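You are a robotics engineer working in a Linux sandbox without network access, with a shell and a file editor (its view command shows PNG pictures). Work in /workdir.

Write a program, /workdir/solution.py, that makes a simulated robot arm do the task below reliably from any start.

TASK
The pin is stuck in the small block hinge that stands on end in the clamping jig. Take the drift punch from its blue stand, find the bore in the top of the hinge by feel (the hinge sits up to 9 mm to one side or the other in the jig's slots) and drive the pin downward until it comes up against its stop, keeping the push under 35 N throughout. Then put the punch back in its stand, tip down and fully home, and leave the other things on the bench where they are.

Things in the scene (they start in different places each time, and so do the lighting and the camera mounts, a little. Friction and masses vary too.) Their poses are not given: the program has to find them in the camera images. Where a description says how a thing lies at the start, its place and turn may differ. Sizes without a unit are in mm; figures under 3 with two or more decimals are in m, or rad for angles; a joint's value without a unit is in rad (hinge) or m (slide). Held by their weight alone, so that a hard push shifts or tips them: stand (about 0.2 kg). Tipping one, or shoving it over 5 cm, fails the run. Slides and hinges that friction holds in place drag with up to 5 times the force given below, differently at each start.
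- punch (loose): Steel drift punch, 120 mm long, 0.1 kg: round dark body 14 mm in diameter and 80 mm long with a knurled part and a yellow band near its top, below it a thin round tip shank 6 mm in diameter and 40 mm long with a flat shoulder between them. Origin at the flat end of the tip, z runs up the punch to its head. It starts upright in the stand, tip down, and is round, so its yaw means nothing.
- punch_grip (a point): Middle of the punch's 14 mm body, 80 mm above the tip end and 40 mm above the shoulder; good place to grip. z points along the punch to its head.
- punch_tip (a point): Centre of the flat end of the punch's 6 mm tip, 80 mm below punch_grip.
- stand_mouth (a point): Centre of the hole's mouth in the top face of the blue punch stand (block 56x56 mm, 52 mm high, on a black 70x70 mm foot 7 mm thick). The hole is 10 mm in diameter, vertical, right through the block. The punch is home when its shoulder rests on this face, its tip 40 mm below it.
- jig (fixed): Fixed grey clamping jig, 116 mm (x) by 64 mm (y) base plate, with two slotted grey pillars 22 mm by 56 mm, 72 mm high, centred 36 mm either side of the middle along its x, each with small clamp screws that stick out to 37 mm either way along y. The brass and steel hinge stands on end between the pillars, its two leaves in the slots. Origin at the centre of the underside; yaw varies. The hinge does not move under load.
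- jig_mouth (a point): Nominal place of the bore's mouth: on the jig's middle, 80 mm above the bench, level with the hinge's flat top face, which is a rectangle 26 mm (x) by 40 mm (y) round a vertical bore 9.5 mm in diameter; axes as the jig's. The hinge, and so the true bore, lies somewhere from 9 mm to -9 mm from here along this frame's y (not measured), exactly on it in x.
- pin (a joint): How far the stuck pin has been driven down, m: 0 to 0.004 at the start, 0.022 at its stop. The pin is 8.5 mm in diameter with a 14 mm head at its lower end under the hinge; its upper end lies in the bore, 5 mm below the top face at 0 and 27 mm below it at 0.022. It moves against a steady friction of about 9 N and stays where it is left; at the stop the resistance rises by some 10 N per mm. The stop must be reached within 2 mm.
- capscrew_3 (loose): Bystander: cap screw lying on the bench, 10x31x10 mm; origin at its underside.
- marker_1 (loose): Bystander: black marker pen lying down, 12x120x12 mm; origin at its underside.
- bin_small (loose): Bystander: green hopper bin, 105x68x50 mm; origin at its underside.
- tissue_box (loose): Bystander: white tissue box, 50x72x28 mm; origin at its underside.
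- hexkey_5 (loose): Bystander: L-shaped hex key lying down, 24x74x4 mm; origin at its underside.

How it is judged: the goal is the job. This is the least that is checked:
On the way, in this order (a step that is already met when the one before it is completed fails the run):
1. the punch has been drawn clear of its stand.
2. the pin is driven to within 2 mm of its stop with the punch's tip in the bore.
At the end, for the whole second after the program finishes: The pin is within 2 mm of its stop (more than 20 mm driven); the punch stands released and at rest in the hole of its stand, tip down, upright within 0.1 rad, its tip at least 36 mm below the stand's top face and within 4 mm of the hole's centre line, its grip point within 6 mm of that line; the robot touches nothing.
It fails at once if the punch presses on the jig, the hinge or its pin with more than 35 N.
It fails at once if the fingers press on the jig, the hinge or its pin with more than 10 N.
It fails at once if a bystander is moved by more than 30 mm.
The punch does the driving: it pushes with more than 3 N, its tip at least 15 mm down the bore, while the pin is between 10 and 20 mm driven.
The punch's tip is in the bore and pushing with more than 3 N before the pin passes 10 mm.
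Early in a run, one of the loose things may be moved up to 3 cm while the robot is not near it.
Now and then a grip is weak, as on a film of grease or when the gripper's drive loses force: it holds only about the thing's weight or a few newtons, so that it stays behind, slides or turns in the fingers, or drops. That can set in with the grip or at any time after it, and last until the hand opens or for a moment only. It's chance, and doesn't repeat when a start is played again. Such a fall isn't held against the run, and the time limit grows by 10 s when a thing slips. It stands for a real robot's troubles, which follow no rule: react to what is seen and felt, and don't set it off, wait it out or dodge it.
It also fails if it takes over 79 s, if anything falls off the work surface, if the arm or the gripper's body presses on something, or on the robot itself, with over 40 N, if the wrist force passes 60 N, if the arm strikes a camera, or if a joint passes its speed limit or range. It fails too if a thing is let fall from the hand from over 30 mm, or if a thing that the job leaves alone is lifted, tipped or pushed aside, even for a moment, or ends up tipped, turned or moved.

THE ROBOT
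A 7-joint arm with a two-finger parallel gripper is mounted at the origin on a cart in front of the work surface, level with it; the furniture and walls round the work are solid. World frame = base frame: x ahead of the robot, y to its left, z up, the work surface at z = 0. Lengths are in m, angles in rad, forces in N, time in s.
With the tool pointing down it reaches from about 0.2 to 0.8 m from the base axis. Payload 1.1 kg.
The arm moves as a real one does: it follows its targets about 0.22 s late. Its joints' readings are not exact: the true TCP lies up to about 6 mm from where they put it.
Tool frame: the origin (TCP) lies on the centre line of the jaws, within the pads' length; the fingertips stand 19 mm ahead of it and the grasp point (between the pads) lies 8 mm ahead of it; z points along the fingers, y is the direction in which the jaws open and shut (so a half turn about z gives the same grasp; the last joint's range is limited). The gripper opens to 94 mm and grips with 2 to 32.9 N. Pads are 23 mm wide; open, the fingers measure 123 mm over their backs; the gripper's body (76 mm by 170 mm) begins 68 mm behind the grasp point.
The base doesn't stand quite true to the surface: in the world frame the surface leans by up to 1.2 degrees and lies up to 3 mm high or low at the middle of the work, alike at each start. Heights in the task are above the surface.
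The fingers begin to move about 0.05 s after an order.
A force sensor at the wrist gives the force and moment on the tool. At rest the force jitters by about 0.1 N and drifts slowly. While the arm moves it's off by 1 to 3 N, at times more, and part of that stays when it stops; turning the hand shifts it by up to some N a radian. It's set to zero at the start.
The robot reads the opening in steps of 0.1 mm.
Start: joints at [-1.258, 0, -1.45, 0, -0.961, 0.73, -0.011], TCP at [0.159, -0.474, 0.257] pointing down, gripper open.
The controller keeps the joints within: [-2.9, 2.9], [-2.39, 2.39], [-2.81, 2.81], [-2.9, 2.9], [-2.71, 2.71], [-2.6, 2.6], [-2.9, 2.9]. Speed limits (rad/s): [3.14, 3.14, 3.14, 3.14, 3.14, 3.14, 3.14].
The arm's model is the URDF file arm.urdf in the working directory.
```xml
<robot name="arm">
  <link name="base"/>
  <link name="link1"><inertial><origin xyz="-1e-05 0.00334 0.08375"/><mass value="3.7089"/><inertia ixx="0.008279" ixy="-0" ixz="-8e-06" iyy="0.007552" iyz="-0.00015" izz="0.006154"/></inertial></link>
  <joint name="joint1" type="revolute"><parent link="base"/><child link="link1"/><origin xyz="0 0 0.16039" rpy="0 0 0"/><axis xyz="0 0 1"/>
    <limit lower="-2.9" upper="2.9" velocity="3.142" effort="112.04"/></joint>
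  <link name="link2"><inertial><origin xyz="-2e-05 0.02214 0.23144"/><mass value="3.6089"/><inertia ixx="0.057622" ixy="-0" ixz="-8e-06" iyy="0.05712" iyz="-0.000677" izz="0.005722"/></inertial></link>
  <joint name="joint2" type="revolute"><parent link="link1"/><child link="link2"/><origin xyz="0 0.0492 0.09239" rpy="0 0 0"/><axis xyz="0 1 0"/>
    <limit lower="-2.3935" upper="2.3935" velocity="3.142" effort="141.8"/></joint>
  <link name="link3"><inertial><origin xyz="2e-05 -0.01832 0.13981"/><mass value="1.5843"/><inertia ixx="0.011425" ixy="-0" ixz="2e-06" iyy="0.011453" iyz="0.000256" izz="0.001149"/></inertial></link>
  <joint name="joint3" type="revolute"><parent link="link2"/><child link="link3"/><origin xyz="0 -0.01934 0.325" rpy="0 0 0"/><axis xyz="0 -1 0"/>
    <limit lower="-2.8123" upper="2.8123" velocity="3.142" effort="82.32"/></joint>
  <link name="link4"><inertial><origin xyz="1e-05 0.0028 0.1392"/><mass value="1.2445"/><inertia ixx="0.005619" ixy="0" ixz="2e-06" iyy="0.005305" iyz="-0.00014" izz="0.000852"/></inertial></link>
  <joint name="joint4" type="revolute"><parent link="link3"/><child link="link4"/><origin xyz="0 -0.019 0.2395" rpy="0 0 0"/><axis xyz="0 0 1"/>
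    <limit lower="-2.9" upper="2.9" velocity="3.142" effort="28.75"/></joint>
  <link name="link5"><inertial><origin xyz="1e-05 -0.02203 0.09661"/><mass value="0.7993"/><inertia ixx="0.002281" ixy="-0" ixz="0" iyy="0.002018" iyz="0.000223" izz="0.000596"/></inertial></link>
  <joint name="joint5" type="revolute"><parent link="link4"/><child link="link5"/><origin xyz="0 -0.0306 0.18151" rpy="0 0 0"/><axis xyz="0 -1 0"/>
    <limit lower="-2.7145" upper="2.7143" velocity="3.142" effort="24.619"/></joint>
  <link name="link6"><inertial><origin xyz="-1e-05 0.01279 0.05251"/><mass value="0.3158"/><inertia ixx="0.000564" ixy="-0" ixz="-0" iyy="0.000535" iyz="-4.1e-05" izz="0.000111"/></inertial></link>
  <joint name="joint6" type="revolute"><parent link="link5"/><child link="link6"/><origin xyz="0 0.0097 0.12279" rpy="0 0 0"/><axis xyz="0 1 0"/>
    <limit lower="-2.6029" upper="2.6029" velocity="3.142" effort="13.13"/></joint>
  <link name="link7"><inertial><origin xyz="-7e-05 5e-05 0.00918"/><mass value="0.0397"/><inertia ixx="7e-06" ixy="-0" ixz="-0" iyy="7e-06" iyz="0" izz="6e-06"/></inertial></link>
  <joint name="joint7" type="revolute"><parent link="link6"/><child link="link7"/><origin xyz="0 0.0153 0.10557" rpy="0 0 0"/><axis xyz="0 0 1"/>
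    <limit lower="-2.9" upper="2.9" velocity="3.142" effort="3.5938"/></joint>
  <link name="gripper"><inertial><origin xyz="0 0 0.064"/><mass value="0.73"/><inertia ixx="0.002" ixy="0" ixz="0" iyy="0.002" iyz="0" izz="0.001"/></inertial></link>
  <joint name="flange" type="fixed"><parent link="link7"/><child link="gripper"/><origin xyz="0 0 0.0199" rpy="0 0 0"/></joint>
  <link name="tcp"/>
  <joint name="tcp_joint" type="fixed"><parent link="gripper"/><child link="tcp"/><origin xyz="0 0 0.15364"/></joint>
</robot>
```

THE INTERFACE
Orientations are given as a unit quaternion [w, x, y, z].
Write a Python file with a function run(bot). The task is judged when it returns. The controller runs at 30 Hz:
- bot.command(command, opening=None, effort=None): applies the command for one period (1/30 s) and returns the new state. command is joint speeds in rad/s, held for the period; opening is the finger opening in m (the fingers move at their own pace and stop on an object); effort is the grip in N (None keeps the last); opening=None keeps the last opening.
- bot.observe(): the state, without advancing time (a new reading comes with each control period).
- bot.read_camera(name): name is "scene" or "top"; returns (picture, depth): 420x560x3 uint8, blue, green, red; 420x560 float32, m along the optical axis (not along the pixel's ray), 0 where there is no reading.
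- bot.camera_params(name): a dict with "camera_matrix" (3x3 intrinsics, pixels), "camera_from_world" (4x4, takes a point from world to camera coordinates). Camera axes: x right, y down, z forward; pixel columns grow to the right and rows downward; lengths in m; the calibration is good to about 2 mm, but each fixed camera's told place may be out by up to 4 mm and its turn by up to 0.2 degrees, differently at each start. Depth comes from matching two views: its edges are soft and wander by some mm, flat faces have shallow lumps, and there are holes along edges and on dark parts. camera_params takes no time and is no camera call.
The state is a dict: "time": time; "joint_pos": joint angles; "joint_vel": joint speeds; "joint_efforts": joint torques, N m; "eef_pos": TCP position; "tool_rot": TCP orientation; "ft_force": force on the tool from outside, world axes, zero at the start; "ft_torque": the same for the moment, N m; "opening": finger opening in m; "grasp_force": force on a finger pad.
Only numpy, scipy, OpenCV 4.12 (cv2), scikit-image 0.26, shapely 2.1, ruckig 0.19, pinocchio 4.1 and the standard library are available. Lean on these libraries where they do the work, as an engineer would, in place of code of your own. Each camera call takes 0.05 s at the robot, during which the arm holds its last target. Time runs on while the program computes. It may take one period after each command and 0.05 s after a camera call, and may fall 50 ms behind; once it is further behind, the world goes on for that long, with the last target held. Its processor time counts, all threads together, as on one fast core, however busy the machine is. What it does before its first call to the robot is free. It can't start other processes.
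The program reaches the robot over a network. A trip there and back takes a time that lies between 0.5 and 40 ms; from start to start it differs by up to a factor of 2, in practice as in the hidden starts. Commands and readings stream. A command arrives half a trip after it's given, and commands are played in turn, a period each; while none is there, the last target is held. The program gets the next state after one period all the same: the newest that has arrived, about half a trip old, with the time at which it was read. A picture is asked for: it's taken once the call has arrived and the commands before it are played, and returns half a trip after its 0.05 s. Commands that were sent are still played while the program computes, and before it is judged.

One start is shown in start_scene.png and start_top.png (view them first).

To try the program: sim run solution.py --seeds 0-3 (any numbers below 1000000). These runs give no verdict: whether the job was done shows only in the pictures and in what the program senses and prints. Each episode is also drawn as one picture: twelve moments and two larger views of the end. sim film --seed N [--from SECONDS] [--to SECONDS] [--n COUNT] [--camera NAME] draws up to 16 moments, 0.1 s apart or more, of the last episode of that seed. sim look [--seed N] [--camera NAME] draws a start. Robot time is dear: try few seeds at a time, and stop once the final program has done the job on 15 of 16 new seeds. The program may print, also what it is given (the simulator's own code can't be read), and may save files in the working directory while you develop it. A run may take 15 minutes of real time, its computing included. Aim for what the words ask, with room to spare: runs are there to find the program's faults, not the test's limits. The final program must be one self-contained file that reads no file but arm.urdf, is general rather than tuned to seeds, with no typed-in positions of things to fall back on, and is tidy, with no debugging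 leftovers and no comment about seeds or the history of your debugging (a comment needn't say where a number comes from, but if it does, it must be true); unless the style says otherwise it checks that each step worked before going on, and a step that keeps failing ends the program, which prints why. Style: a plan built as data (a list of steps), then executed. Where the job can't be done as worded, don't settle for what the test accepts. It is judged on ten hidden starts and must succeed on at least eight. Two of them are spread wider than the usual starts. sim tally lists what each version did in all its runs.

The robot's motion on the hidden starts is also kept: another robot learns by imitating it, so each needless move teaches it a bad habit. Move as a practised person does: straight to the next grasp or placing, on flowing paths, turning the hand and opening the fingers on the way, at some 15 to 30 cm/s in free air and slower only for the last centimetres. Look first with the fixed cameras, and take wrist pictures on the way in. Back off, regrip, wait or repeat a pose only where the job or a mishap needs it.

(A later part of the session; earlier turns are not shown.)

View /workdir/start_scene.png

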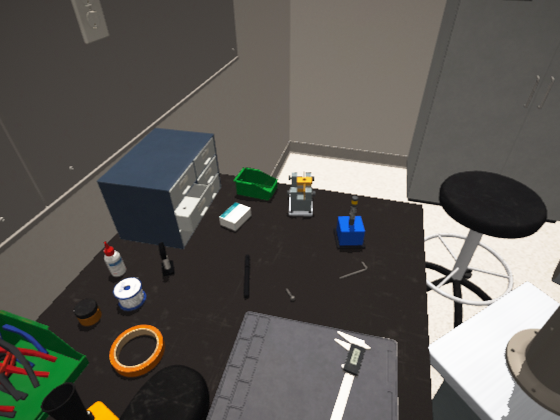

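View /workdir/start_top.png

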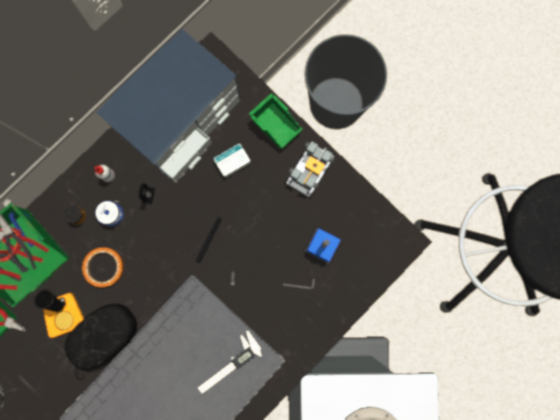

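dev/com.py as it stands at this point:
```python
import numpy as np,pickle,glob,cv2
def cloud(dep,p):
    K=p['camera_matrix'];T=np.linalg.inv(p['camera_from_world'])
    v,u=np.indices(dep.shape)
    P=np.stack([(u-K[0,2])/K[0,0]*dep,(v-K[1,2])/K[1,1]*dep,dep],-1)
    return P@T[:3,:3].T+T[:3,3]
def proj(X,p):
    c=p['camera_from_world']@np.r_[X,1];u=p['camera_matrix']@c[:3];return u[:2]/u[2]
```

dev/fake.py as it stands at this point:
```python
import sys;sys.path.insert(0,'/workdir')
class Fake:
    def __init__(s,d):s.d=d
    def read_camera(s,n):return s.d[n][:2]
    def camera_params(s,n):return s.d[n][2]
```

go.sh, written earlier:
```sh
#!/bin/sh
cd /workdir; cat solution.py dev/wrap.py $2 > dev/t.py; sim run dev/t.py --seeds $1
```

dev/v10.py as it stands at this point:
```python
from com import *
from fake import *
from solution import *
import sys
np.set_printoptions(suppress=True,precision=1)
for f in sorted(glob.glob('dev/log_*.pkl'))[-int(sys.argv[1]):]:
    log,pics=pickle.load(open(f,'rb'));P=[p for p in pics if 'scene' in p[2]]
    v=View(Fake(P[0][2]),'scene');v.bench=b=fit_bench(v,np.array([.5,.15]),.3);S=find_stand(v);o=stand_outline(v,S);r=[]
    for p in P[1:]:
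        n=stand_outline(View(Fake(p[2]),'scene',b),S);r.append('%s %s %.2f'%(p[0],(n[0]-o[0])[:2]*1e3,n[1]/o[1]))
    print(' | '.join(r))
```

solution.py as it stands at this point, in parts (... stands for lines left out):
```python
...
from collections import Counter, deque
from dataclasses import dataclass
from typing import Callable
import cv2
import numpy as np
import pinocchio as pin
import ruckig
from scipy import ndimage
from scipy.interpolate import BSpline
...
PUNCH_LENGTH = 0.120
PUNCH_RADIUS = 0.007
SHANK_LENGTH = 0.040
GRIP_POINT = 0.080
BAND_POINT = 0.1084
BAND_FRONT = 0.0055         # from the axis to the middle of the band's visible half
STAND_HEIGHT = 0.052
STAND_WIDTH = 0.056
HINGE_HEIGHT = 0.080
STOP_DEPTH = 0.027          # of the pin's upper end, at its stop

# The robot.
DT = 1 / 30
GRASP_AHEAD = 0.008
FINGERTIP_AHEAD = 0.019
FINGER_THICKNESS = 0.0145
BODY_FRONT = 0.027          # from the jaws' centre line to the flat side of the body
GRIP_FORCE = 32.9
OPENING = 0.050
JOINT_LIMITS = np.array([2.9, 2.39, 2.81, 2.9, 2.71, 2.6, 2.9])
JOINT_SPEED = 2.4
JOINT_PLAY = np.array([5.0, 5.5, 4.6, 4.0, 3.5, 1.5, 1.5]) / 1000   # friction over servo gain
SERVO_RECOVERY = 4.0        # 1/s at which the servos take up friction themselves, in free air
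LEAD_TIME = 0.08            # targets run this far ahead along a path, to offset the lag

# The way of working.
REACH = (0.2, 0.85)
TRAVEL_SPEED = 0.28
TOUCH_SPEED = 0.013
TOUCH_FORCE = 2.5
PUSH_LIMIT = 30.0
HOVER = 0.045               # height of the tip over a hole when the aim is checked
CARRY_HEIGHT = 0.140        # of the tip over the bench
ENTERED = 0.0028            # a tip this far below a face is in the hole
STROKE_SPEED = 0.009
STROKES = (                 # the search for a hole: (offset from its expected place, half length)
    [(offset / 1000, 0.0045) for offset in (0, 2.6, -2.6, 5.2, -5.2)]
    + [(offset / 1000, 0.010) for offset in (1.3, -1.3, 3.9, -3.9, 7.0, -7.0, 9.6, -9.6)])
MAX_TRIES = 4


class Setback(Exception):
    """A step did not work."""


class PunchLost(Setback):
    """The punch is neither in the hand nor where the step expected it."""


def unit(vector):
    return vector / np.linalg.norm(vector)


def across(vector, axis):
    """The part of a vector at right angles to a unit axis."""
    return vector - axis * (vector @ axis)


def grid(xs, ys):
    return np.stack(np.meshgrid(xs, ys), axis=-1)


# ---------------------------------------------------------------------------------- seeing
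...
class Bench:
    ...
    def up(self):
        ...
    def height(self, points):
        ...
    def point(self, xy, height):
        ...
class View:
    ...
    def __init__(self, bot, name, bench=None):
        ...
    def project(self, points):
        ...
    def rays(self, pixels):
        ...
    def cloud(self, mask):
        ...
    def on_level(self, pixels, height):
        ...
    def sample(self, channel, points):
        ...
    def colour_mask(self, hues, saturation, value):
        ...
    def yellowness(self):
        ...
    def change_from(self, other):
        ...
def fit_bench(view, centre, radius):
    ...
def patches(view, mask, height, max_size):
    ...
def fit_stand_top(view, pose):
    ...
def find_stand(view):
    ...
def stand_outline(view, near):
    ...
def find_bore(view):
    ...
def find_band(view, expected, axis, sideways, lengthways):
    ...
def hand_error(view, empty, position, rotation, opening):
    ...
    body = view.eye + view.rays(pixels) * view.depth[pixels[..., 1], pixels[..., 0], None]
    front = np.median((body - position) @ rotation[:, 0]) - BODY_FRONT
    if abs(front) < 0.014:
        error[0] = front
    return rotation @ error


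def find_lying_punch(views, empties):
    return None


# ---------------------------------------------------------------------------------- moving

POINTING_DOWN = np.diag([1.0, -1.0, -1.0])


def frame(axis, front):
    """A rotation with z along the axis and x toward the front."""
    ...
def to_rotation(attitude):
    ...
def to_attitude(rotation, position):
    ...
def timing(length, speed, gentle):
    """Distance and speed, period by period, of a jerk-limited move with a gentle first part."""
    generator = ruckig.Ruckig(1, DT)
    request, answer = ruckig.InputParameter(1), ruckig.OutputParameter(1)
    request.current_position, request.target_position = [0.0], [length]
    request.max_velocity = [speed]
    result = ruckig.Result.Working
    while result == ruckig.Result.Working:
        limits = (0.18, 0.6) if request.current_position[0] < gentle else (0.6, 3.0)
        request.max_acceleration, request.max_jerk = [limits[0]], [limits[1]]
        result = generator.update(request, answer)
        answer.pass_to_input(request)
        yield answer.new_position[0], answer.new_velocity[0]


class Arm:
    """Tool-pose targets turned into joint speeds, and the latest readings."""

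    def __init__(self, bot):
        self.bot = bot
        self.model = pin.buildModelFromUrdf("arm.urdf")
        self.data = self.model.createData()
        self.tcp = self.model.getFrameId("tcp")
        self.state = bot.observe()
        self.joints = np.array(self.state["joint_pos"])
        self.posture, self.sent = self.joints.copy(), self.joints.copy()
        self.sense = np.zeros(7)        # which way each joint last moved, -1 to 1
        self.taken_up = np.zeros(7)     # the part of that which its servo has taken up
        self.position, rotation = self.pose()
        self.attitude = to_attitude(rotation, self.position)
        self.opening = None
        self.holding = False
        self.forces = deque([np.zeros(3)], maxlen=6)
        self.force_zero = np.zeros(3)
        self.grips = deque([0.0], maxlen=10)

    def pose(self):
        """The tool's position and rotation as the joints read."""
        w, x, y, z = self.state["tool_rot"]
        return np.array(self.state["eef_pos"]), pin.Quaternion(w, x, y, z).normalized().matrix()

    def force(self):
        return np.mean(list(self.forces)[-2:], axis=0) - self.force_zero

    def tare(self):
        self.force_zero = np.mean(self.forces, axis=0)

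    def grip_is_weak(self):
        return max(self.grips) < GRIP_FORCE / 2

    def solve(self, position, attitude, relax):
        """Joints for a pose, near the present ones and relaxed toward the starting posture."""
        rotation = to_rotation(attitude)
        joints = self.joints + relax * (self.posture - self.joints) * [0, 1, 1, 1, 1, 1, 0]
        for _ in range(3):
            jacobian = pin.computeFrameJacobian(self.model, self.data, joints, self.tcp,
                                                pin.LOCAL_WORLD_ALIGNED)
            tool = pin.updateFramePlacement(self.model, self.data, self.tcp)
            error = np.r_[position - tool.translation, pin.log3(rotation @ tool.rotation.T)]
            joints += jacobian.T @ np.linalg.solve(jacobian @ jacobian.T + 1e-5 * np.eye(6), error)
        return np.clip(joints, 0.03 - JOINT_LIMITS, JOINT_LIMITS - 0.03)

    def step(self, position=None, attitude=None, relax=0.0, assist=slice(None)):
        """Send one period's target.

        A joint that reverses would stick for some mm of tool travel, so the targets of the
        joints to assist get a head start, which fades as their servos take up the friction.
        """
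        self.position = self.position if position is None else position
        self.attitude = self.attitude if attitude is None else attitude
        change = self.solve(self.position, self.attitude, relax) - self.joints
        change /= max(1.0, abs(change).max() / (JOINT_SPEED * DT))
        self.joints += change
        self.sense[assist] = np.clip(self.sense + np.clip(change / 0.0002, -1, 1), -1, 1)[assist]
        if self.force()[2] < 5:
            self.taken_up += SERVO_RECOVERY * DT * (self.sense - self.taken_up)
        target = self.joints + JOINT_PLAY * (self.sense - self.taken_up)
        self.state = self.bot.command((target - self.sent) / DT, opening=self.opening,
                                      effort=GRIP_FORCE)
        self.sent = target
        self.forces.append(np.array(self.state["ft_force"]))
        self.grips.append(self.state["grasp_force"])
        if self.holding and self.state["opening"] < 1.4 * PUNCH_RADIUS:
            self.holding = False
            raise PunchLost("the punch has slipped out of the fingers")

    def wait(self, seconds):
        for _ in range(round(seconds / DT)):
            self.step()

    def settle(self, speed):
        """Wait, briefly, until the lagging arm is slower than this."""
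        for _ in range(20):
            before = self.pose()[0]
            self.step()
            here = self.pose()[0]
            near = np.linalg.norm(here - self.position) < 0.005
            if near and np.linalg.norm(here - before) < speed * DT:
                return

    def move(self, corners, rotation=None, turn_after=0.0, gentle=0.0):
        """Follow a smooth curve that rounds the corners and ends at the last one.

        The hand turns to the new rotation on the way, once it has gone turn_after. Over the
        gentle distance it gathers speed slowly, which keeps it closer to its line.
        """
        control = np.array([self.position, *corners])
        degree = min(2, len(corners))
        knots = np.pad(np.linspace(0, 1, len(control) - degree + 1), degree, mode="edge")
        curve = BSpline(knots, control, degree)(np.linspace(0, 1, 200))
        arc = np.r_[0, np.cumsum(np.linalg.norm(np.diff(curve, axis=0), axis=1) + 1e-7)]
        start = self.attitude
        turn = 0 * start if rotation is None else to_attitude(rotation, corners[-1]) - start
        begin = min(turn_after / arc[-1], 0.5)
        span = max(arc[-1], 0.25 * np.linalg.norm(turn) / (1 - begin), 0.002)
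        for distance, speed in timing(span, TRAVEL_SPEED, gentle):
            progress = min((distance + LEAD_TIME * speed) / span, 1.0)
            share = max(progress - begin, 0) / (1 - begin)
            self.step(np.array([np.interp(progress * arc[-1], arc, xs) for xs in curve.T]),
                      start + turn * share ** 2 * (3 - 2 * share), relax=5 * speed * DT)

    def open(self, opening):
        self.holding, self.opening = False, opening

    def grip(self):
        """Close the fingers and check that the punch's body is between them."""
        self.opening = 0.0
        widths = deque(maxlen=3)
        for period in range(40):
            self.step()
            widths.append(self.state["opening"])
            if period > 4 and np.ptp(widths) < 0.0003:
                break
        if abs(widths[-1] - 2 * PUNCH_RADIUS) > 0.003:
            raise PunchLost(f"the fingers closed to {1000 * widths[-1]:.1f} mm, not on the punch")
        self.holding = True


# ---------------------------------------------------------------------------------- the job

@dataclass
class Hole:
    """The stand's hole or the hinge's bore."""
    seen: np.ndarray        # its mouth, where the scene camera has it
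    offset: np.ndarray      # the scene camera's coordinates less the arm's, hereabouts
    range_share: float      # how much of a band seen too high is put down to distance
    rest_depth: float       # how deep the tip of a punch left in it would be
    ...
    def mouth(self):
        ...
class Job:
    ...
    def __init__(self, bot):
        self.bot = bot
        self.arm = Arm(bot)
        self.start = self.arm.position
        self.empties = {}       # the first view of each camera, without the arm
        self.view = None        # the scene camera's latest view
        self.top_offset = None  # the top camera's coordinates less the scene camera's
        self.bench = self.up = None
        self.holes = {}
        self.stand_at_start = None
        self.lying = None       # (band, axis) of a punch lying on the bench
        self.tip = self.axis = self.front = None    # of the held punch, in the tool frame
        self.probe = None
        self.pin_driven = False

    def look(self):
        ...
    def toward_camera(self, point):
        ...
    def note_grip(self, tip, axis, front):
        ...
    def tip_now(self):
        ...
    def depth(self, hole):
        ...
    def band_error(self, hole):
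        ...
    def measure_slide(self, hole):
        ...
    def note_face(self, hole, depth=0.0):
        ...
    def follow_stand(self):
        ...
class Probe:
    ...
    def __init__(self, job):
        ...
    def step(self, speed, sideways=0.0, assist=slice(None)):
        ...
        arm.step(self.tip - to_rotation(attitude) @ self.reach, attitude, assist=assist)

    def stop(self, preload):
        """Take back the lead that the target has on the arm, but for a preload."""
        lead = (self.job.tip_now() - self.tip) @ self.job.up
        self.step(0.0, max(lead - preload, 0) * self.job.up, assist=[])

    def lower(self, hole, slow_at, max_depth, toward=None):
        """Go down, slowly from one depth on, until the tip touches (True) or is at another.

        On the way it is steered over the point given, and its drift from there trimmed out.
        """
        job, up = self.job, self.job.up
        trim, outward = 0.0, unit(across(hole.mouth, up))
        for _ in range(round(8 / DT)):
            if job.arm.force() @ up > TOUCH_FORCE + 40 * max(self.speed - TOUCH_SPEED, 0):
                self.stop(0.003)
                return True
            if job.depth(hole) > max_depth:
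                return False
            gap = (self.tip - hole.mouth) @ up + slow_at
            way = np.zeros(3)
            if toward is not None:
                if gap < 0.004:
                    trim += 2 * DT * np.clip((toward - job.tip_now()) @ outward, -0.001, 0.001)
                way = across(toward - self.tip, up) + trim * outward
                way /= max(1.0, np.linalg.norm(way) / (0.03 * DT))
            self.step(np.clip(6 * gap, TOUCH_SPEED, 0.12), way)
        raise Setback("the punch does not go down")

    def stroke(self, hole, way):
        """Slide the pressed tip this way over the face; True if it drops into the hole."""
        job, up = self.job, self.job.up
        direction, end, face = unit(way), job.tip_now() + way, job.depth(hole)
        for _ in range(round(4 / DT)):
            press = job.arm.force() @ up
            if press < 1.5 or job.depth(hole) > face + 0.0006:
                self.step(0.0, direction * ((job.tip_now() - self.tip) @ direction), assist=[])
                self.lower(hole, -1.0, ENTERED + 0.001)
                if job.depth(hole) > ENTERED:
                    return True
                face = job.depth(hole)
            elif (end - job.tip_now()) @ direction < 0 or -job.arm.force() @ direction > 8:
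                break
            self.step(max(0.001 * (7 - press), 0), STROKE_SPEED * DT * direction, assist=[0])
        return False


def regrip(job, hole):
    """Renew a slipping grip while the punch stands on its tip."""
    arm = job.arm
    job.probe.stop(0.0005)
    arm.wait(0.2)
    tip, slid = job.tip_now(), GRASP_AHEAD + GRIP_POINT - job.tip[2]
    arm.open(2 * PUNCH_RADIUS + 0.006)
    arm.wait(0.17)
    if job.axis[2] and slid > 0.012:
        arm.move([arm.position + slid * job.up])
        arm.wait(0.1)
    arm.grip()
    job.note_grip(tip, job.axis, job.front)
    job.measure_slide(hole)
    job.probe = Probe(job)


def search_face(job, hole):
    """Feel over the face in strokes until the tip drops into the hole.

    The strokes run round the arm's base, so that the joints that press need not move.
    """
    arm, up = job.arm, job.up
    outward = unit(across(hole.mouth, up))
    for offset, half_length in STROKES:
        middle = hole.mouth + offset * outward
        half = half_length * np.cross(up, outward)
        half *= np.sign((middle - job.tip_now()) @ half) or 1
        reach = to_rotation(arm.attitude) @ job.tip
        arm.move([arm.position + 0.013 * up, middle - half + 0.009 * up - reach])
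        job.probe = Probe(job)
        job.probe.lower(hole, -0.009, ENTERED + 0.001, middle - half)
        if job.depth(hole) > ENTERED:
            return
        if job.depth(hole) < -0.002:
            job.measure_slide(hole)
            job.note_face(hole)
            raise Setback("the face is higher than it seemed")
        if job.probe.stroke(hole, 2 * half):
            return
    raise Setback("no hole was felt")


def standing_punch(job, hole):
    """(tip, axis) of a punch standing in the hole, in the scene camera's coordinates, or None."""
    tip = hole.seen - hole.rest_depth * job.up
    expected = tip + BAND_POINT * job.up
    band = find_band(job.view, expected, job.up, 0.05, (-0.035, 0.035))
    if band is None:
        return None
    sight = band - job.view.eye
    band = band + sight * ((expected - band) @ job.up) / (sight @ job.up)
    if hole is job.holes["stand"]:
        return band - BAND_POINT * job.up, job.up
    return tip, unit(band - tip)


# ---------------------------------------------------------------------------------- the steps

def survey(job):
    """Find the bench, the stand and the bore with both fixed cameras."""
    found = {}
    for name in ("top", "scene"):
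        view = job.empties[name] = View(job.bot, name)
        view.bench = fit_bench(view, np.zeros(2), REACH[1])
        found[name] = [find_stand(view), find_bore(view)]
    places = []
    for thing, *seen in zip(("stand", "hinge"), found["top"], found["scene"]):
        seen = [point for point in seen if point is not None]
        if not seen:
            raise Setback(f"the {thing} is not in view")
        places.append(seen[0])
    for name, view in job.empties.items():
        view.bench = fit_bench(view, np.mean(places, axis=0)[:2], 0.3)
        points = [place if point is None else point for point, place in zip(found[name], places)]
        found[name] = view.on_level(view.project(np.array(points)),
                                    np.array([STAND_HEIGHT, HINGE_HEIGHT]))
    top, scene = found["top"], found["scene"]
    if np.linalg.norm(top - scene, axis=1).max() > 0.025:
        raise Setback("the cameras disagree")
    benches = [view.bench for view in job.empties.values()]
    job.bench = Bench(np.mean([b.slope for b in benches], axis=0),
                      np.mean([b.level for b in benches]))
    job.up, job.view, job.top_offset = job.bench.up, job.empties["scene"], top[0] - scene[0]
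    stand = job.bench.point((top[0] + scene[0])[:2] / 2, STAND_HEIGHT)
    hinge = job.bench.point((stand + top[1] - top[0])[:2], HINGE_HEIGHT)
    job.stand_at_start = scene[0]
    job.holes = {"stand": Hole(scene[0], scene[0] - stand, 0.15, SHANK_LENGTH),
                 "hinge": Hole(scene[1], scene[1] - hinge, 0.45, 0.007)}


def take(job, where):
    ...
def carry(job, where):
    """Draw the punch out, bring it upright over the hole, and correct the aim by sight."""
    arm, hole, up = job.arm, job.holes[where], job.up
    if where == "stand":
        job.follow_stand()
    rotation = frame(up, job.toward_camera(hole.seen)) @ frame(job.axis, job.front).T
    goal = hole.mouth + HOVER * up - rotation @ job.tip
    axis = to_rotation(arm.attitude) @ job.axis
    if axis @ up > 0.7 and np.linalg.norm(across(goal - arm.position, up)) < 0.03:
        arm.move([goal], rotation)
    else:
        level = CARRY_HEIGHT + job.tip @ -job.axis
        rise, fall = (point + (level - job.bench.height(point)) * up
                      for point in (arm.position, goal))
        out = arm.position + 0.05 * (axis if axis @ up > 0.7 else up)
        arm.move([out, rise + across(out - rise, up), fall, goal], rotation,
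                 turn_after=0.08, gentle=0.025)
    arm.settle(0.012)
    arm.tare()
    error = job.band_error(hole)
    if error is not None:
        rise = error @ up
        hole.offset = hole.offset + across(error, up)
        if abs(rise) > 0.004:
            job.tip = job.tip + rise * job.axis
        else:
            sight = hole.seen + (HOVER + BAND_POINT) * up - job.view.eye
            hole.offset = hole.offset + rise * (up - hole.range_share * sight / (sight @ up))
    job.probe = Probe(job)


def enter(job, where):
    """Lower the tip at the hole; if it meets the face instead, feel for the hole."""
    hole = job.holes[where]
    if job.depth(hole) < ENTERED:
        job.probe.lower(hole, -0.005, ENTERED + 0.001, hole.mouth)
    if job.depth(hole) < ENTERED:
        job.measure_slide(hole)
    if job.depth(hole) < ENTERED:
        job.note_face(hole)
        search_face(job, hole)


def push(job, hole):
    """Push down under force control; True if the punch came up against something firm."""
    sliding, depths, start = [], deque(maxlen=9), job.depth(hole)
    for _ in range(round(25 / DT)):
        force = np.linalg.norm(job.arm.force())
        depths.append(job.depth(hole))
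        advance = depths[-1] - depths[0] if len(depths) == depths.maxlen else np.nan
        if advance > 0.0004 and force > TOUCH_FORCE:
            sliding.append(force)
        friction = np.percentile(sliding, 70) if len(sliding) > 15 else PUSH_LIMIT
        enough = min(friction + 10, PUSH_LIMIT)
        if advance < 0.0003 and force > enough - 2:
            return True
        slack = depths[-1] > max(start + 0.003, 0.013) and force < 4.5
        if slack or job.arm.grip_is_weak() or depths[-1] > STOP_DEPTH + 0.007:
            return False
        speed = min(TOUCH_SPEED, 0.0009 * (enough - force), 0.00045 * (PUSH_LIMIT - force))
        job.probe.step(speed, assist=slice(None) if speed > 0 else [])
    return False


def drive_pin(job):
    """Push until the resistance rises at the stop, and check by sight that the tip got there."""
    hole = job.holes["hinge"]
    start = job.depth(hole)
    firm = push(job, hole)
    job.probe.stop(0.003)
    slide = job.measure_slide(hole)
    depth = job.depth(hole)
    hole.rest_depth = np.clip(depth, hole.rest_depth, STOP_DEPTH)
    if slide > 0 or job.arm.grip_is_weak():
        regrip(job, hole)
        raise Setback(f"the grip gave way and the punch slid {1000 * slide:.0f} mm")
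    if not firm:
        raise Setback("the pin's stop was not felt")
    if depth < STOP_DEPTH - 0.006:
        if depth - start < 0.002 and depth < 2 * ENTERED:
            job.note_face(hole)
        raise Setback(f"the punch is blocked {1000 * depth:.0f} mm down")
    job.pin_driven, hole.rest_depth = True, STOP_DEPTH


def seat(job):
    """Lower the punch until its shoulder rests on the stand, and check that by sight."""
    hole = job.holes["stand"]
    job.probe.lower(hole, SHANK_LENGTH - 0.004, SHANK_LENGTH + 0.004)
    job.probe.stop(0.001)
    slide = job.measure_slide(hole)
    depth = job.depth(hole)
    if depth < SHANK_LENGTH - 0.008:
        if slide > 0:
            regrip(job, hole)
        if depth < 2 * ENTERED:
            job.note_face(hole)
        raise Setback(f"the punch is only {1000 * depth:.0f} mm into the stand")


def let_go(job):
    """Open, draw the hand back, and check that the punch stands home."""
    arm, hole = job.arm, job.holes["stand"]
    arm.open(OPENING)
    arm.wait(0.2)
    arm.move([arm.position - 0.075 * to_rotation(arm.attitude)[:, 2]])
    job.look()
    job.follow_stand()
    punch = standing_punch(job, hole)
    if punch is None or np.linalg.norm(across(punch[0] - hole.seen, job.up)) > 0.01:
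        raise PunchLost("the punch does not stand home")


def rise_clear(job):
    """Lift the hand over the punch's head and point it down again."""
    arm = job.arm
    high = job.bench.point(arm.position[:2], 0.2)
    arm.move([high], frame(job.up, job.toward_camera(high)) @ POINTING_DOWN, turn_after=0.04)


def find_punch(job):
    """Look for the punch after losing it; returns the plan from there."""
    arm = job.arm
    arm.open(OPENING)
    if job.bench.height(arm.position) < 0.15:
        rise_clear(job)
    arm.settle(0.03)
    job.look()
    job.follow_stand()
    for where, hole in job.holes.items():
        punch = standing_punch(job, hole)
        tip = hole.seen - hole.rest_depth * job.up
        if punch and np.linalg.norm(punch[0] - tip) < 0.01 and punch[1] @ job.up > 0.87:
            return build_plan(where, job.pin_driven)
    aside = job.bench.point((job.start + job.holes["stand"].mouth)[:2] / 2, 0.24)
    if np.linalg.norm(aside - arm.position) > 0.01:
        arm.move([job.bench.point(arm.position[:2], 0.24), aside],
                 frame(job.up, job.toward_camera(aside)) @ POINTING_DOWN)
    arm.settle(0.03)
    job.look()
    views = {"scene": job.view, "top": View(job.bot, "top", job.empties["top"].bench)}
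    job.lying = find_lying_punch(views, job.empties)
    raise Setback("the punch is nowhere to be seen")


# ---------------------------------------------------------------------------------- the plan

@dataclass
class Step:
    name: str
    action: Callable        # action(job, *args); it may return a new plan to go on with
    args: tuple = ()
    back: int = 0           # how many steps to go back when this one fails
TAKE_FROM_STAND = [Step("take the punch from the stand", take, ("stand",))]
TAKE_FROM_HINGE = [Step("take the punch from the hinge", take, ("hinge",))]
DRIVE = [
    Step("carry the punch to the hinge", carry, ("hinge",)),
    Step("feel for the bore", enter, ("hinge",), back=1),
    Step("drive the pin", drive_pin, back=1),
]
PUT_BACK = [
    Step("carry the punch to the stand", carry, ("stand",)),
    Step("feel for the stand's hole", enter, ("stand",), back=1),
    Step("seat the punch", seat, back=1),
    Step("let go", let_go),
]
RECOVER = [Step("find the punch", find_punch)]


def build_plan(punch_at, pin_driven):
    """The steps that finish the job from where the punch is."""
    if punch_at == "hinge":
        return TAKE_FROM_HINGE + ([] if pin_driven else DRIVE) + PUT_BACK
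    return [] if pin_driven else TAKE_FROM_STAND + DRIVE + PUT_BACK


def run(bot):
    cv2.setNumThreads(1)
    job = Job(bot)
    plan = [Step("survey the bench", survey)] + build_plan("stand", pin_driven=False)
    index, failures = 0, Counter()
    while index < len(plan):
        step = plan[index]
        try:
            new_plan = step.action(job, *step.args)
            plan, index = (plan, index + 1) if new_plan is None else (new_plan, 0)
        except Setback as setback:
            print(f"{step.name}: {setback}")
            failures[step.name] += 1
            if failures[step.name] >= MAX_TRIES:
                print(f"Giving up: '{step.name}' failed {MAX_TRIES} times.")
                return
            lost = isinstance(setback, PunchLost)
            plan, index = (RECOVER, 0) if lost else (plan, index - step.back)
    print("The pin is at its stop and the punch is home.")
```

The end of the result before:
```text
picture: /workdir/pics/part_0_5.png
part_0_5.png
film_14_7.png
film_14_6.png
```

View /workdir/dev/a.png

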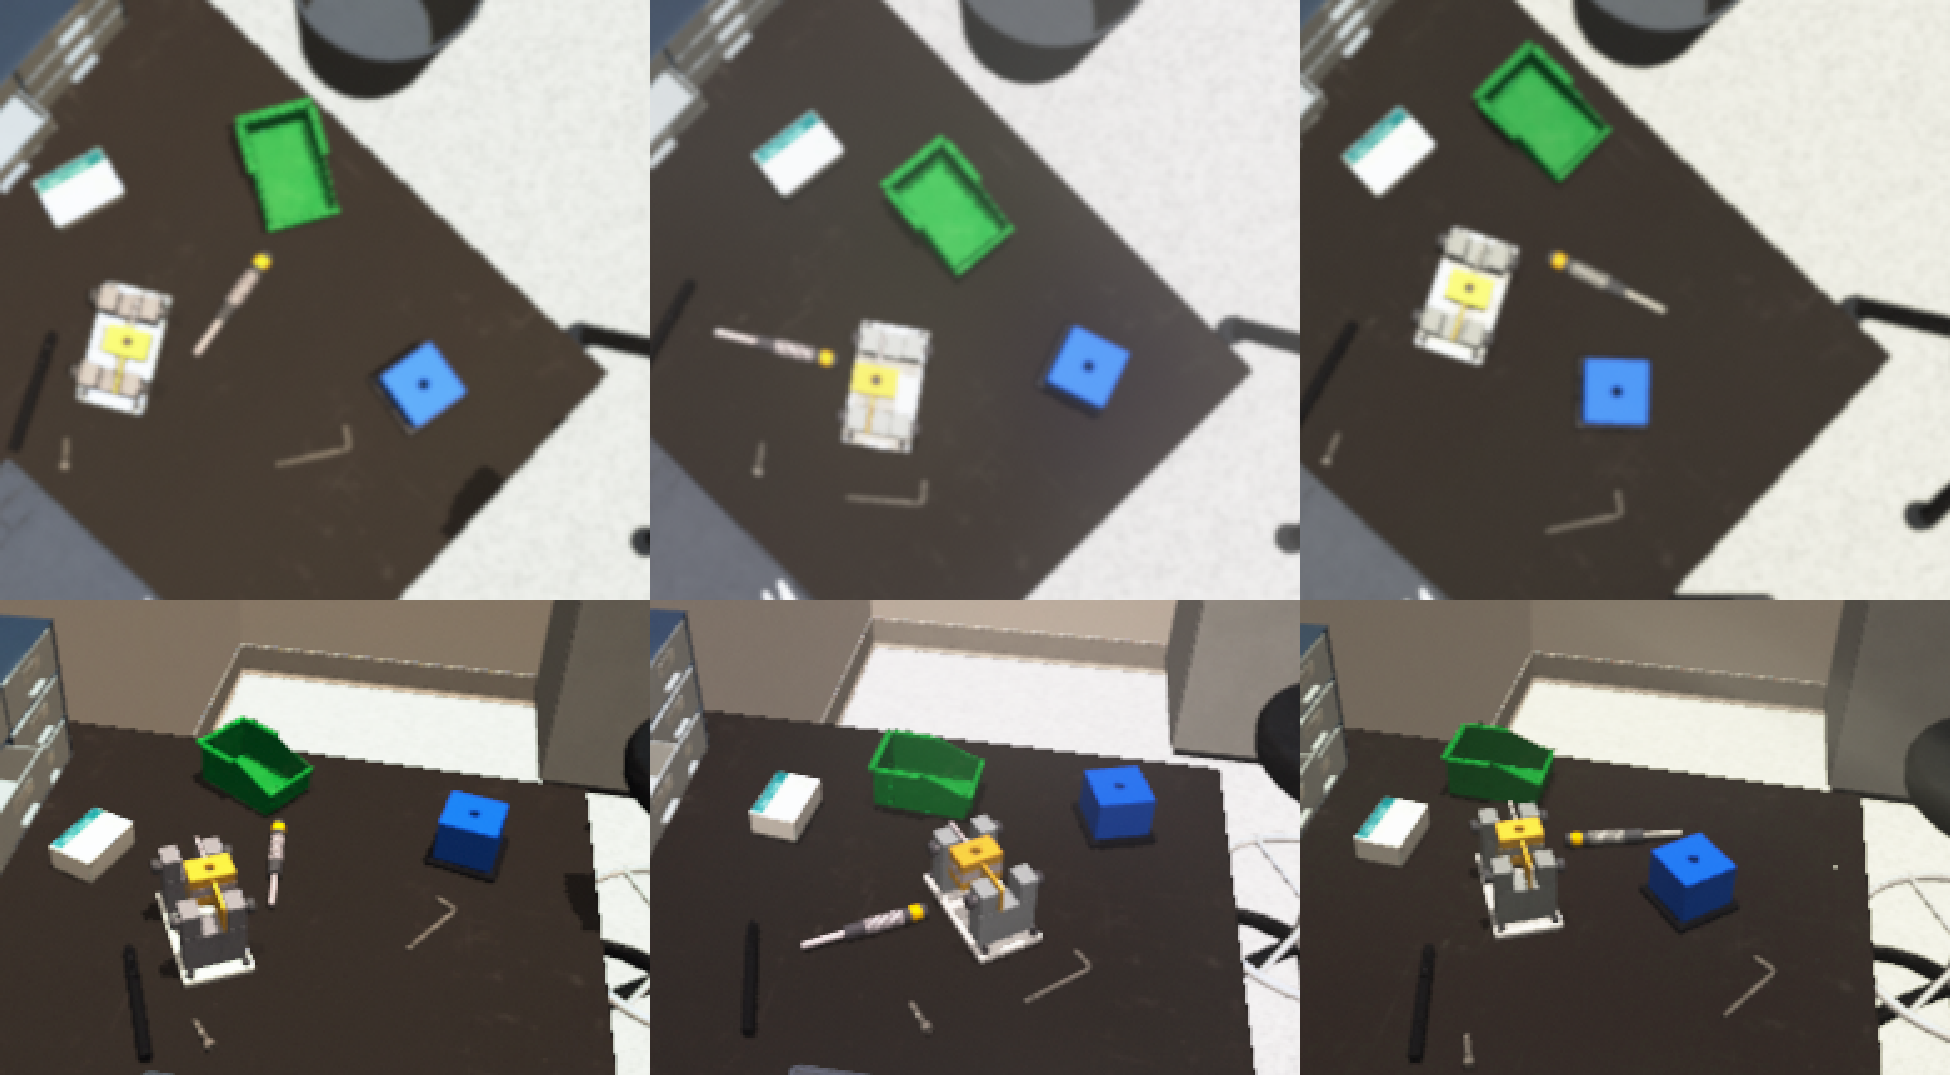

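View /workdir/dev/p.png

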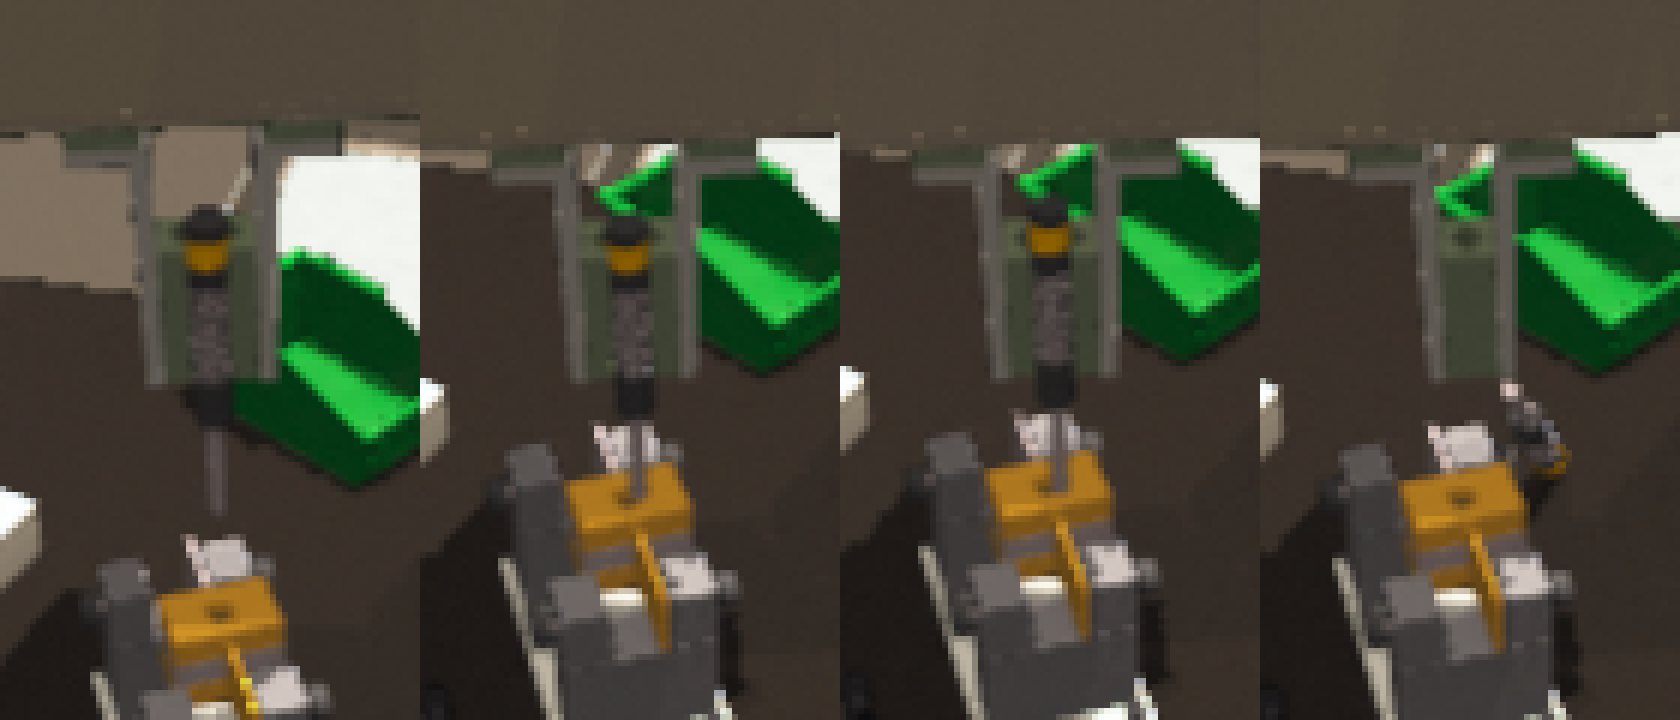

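```bash
cd /workdir; cat dev/edlib.py > dev/ed3.py; cat >> dev/ed3.py <<'E'
between("class Setback","def unit",'''class Setback(Exception):
    """A step did not work; plan, if given, is the way on from here."""

    def __init__(self, reason, plan=None):
        super().__init__(reason)
        self.plan = plan


class PunchLost(Setback):
    """The punch is neither in the hand nor where the step expected it."""

    def __init__(self, reason):
        super().__init__(reason, RECOVER)


''')
between("def find_lying_punch","# ---------------------------------------------------------------------------------- moving",'''def find_lying_punch(view, empty):
    """(tip, axis) of the punch lying on the bench: a new yellow spot at the end of a new bar."""
    change = np.minimum(view.change_from(empty), 60)
    spots = (view.yellowness() > 35) & (change > 30)
    _, _, stats, centres = cv2.connectedComponentsWithStats(spots.astype(np.uint8))
    angles = np.radians(np.arange(0, 360, 0.5))
    ways = np.c_[np.cos(angles), np.sin(angles)][:, None]
    bar = ways * np.arange(0.016, BAND_POINT, 0.003)[:, None]
    flank = ways[..., ::-1] * [-0.013, 0.013]
    best, punch = 15.0, None
    for area, centre in zip(stats[1:, cv2.CC_STAT_AREA], centres[1:]):
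        if not 8 < area < 120:
            continue
        band = view.on_level(centre, 1.5 * PUNCH_RADIUS)[:2]
        middle, left, right = (
            view.sample(change, view.bench.point(band + bar + side * flank, PUNCH_RADIUS)).mean(1)
            for side in (0, -1, 1))
        score = ndimage.gaussian_filter1d(middle - (left + right) / 2, 4, mode="wrap")
        if score.max() > best:
            best = score.max()
            tip = view.bench.point(band + BAND_POINT * ways[score.argmax(), 0], PUNCH_RADIUS)
            punch = tip, unit(view.bench.point(band, PUNCH_RADIUS) - tip)
    return punch


def free_grip_point(view, tip, axis):
    """Where along the lying punch the open fingers and the hand have room, or None."""
    _, points = view.cloud(np.ones(view.depth.shape, bool))
    heights = view.bench.height(points)
    along, beside = ((points - tip) @ frame(view.bench.up, axis)[:, :2]).T
    for place in GRIP_POINT + np.array([-0.005, -0.015, 0.005, -0.025]):
        fingers = (abs(along - place) < 0.015) & (abs(beside) < 0.032) & (heights > 0.022)
        body = (abs(along - place) < 0.04) & (abs(beside) < 0.09) & (heights > 0.085)
        if fingers.sum() < 10 and body.sum() < 25:
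            return place
    return None


''')
rep("        self.lying = None       # (band, axis) of a punch lying on the bench\n","        self.lying = None       # (tip, axis, grip point) of a punch lying on the bench\n")
rep("def lower(self, hole, slow_at, max_depth, toward=None):","def lower(self, hole, slow_at, max_depth, toward=None, touch=TOUCH_FORCE):")
rep("@ up > TOUCH_FORCE + 40","@ up > touch + 40")
rep("self.lower(hole, -1.0, ENTERED + 0.001)","self.lower(hole, -1.0, ENTERED + 0.001, touch=10.0)")
between("def regrip","def search_face",'''def regrip(job, hole):
    """Renew a slipping grip on a punch that stands in a hole, higher up if it has slid far."""
    arm = job.arm
    arm.settle(0.003)
    tip, slid = job.tip_now(), GRASP_AHEAD + GRIP_POINT - job.tip[2]
    arm.open(2 * PUNCH_RADIUS + 0.007)
    arm.wait(0.13)
    if slid > 0.018:
        arm.move([arm.position + slid * job.up])
    arm.grip()
    job.note_grip(tip, job.axis, job.front)
    job.probe = Probe(job)


''')
between("    sight = band - job.view.eye","# ---------------------------------------------------------------------------------- the steps",'''    sight = unit(band - job.view.eye)
    if hole is job.holes["stand"]:      # upright, but the stand may have moved
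        band = band + sight * ((expected - band) @ job.up) / (sight @ job.up)
        return band - BAND_POINT * job.up, job.up
    aside = across(band - tip, sight)   # its tip is in the bore, but it may lean
    return tip, unit(aside - sight * np.sqrt(max(BAND_POINT ** 2 - aside @ aside, 0)))


''')
rep('''    if job.depth(hole) < ENTERED:
        job.measure_slide(hole)
    if job.depth(hole) < ENTERED:
        job.note_face(hole)
        search_face(job, hole)
''','''    if job.depth(hole) < ENTERED:
        slide = job.measure_slide(hole)
        if job.depth(hole) < ENTERED:
            job.note_face(hole)
            if slide > 0 and where == "hinge":
                raise Setback("the punch slides in the fingers", RENEW_GRIP)
            search_face(job, hole)
''')
between("def push(","def let_go",'''def push(job, hole):
    """Push down under force control; True if the punch came up against something firm.

    When the punch goes more easily than the pin should, a picture tells if it is sliding.
    """
    arm = job.arm
    sliding, depths, usual, easy = [], deque(maxlen=9), PIN_FRICTION, 0
    for _ in range(round(25 / DT)):
        force = np.linalg.norm(arm.force())
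        depths.append(job.depth(hole))
        advance = depths[-1] - depths[0] if len(depths) == depths.maxlen else np.nan
        if advance > 0.0004 and force > TOUCH_FORCE:
            sliding.append(force)
        enough = PUSH_LIMIT
        if len(sliding) > 15:
            usual = np.percentile(sliding, 70)
            enough = min(usual + STOP_RISE, PUSH_LIMIT)
        if advance < 0.0003 and force > enough - 2:
            return True
        touching = force > TOUCH_FORCE or depths[-1] > PIN_START_DEPTH
        easy = easy + 1 if touching and force < max(0.75 * usual, PIN_FRICTION - 1) else 0
        if easy % 10 == 9 and job.measure_slide(hole):
            return False
        if arm.grip_is_weak() or depths[-1] > STOP_DEPTH + 0.006:
            return False
        speed = min(TOUCH_SPEED, 0.0009 * (enough - force), 0.00045 * (PUSH_LIMIT - force))
        job.probe.step(speed, assist=slice(None) if speed > 0 else [])
    return False


def drive_pin(job):
    """Push until the resistance rises at the stop, and check by sight that the tip got there."""
    hole = job.holes["hinge"]
    start = job.depth(hole)
    firm = push(job, hole)
    job.probe.stop(0.003 if firm else 0.001)
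    slide = job.measure_slide(hole)
    depth = job.depth(hole)
    hole.rest_depth = np.clip(depth, hole.rest_depth, STOP_DEPTH)
    if not firm:
        if depth < ENTERED:
            raise Setback("the punch slides in the fingers, outside the bore", RENEW_GRIP)
        regrip(job, hole)
        raise Setback(f"the grip gave way {1000 * depth:.0f} mm down the bore")
    if depth < STOP_DEPTH - (0.002 if slide else 0.005):
        if depth < 2 * ENTERED and depth - start < 0.002:
            job.note_face(hole)
        raise Setback(f"the punch was held up {1000 * depth:.0f} mm down")
    job.pin_driven, hole.rest_depth = True, STOP_DEPTH


def seat(job):
    """Lower the punch until its shoulder rests on the stand, and check that by sight."""
    hole = job.holes["stand"]
    job.probe.lower(hole, SHANK_LENGTH - 0.004, SHANK_LENGTH + 0.004, touch=4.0)
    job.probe.stop(0.001)
    job.measure_slide(hole)
    depth = job.depth(hole)
    if depth < SHANK_LENGTH / 2:
        if depth < 2 * ENTERED:
            job.note_face(hole)
        raise Setback(f"the punch is only {1000 * depth:.0f} mm into the stand")


''')
rep("STOP_DEPTH = 0.027          # of the pin's upper end, at its stop\n","""PIN_START_DEPTH = 0.009     # of the pin's upper end: at most this at the start
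STOP_DEPTH = 0.027          # and this at its stop
PIN_FRICTION = 9.0
""")
rep("PUSH_LIMIT = 30.0\n","PUSH_LIMIT = 30.0\nSTOP_RISE = 10.0            # push this much harder than the sliding pin needs, to feel the stop\n")
between("    views = {\"scene\"","# ---------------------------------------------------------------------------------- the plan",'''    job.follow_stand()
    seen = []
    for _ in range(2):
        arm.wait(0.2)
        top = View(job.bot, "top", job.empties["top"].bench)
        seen.append(find_lying_punch(top, job.empties["top"]))
    if None in seen:
        arm.wait(0.5)
        raise Setback("the punch is nowhere to be seen")
    if np.linalg.norm(seen[1][0] - seen[0][0]) > 0.003:
        arm.wait(1.0)
        raise Setback("the punch is still rolling")
    tip, axis = seen[1]
    place = free_grip_point(top, tip, axis)
    if place is None or not REACH[0] < np.hypot(*tip[:2]) < REACH[1]:
        raise Setback("the punch lies where the hand cannot get at it")
    tip = tip - job.top_offset - job.holes["stand"].offset
    job.lying = job.bench.point(tip[:2], PUNCH_RADIUS), unit(across(axis, job.up)), place
    return build_plan("bench", job.pin_driven)


def pick_up(job):
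    """Grip the lying punch crosswise from above, with the fingertips just off the bench."""
    arm, up = job.arm, job.up
    tip, axis, place = job.lying
    spot = Hole(tip + place * axis - PUNCH_RADIUS * up, np.zeros(3), 0.0, 0.0)
    sign = -1 if axis @ unit(across(spot.mouth, up)) > 0.85 else 1      # for the last joint's sake
    arm.open(0.034)
    arm.move([spot.mouth + 0.24 * up, spot.mouth + 0.15 * up, spot.mouth + 0.055 * up],
             frame(up, sign * axis) @ POINTING_DOWN)
    arm.settle(0.012)
    arm.tare()
    job.tip = np.array([0, 0, FINGERTIP_AHEAD])
    job.probe = Probe(job)
    job.probe.lower(spot, -0.008, 0.012, spot.mouth)
    lower_by = job.depth(spot)
    if abs(lower_by) > 0.009:
        raise PunchLost("the fingers did not meet the bench beside the punch")
    arm.move([arm.pose()[0] + 0.001 * up])
    arm.wait(0.15)
    arm.grip()
    job.note_grip(tip - lower_by * up, axis=(sign, 0, 0), front=(0, 0, 1))
    for hole in job.holes.values():
        hole.offset = hole.offset + (lower_by + job.bench.height(hole.mouth) - hole.height) * up


''')
rep("    rest_depth: float ","    height: float           # over the bench\n    rest_depth: float ")
rep("0.15, SHANK_LENGTH)","0.15, STAND_HEIGHT, SHANK_LENGTH)")
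rep("0.45, 0.007)","0.45, HINGE_HEIGHT, 0.007)")
rep("np.zeros(3), 0.0, 0.0)","np.zeros(3), 0.0, 0.0, 0.0)")
rep('''RECOVER = [Step("find the punch", find_punch)]
''','''WHOLE_JOB = TAKE_FROM_STAND + DRIVE + PUT_BACK
RENEW_GRIP = PUT_BACK + WHOLE_JOB
RECOVER = [Step("find the punch", find_punch)]
PICK_UP = [Step("pick the punch up from the bench", pick_up)]
TURN_DOWN = [Step("point the hand down again", rise_clear)]
''')
between('''    return [] if pin_driven''',"def run",'''    if punch_at == "bench":
        return PICK_UP + PUT_BACK + ([] if pin_driven else TURN_DOWN + WHOLE_JOB)
    return [] if pin_driven else WHOLE_JOB


''')
rep('''            lost = isinstance(setback, PunchLost)
            plan, index = (RECOVER, 0) if lost else (plan, index - step.back)''','''            plan, index = (setback.plan, 0) if setback.plan else (plan, index - step.back)''')
open('solution.py','w').write(s)
E
python dev/ed3.py; cat > dev/v13.py <<'E'
from com import *
from fake import *
from solution import *
import time
for f in sorted(glob.glob('dev/log_*.pkl'))[-3:]:
    log,pics=pickle.load(open(f,'rb'));P=[p for p in pics if 'top' in p[2]]
    e=View(Fake(P[0][2]),'top');b=fit_bench(e,np.array([.5,.15]),.3)
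    for p in P[1:]:
        t=time.time();v=View(Fake(p[2]),'top',b);r=find_lying_punch(v,e);print(r[0].round(4),r[1].round(3),v.project(r[0]).round(1),free_grip_point(v,*r),time.time()-t)
E
python dev/v13.py; dev/go.sh 6-7 dev/drop.py
```

```text
[0.4834 0.2355 0.0104] [ 0.804 -0.595 -0.008] [268.  240.8] 0.075 0.1269080638885498
[0.4834 0.2355 0.0104] [ 0.804 -0.595 -0.008] [268.  240.8] 0.075 0.0894315242767334
[0.4834 0.2355 0.0104] [ 0.804 -0.595 -0.008] [268.  240.8] 0.075 0.07253122329711914
[0.4834 0.2357 0.0104] [ 0.804 -0.595 -0.008] [267.9 240.8] 0.075 0.08547854423522949
[0.4876 0.3514 0.0153] [-0.216 -0.976 -0.003] [215.8 231.8] 0.075 0.0803368091583252
[0.4876 0.3514 0.0153] [-0.216 -0.976 -0.003] [215.8 231.8] 0.075 0.03356790542602539
[0.4876 0.3514 0.0153] [-0.216 -0.976 -0.003] [215.8 231.8] 0.075 0.030673742294311523
[0.4876 0.3514 0.0153] [-0.216 -0.976 -0.003] [215.8 231.8] 0.075 0.03162837028503418
[0.508  0.0561 0.0146] [0.438 0.899 0.005] [335.  223.5] 0.075 0.06266355514526367
[0.508  0.0561 0.0146] [0.438 0.899 0.005] [335.  223.5] 0.075 0.07224273681640625
[0.508  0.0561 0.0146] [0.438 0.899 0.005] [335.  223.5] 0.075 0.048685550689697266
[0.508  0.0561 0.0146] [0.438 0.899 0.005] [335.  223.5] 0.075 0.08644723892211914
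seed 6: ran (78.59 s, 1.21 s of it while the program computed)
  peaks (forces smoothed over 0.04 s; joint_speed as a share of its limit): {'wrist_N': 21.35, 'joint_speed': 0.39}
  printed:
    carry the punch to the hinge: the punch has slipped out of the fingers
    The pin is at its stop and the punch is home.
    hand[-6.2  0.3] | takes@4.4  | carryh@6.4  | find_punch@9.9  | pick_up@15.7  | band[ 7.1 18.9] | carrys@19.9  | band[ -8.1 -15.1] | SEARCH | enters@51.4 [ 9.4 -6.3 -4. ] F9/13 | band[-8.8 -1.4] | seat@52.9 [  7.4  -3.9 -39.8] F1/9 | let_go@54.1  | rise_clear@56.9  | hand[-2.5  8.8] | takes@59.6  | band[7.4 0.9] | carryh@62.1  | band[ 0.3 -1. ] | SEARCH | enterh@66.9 [ 2.1 -4.3 -4. ] F1/11 | band[ 0.2 -1.8] | drive_pin@70.1 [ -0.3  -2.8 -27.3] F12/23 | band[0.5 0.8] | carrys@72.5  | enters@74.2 [-0.3  0.4 -4.1] F1/2 | band[ 0.4 -0.3] | seat@75.6 [ -0.4  -0.2 -39.5] F1/11 | let_go@76.8  log_1799220541009938.pkl mingrip 0
seed 7: stopped at 12.63 s: the force at the wrist passed 60 N (12.63 s, 0.2 s of it while the program computed)
  peaks (forces smoothed over 0.04 s; joint_speed as a share of its limit): {'wrist_N': 60.12, 'joint_speed': 0.25}
  printed:
    carry the punch to the hinge: the punch has slipped out of the fingers
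    hand[-2.  -0.2] | takes@4.6  | carryh@6.6  | find_punch@9.8  | pick_up@12.6  log_1799220458575139.pkl mingrip 0
seed 6 drawn, picture: /workdir/pics/film_16_6.png
seed 7 drawn, picture: /workdir/pics/film_16_7.png
2 run
```

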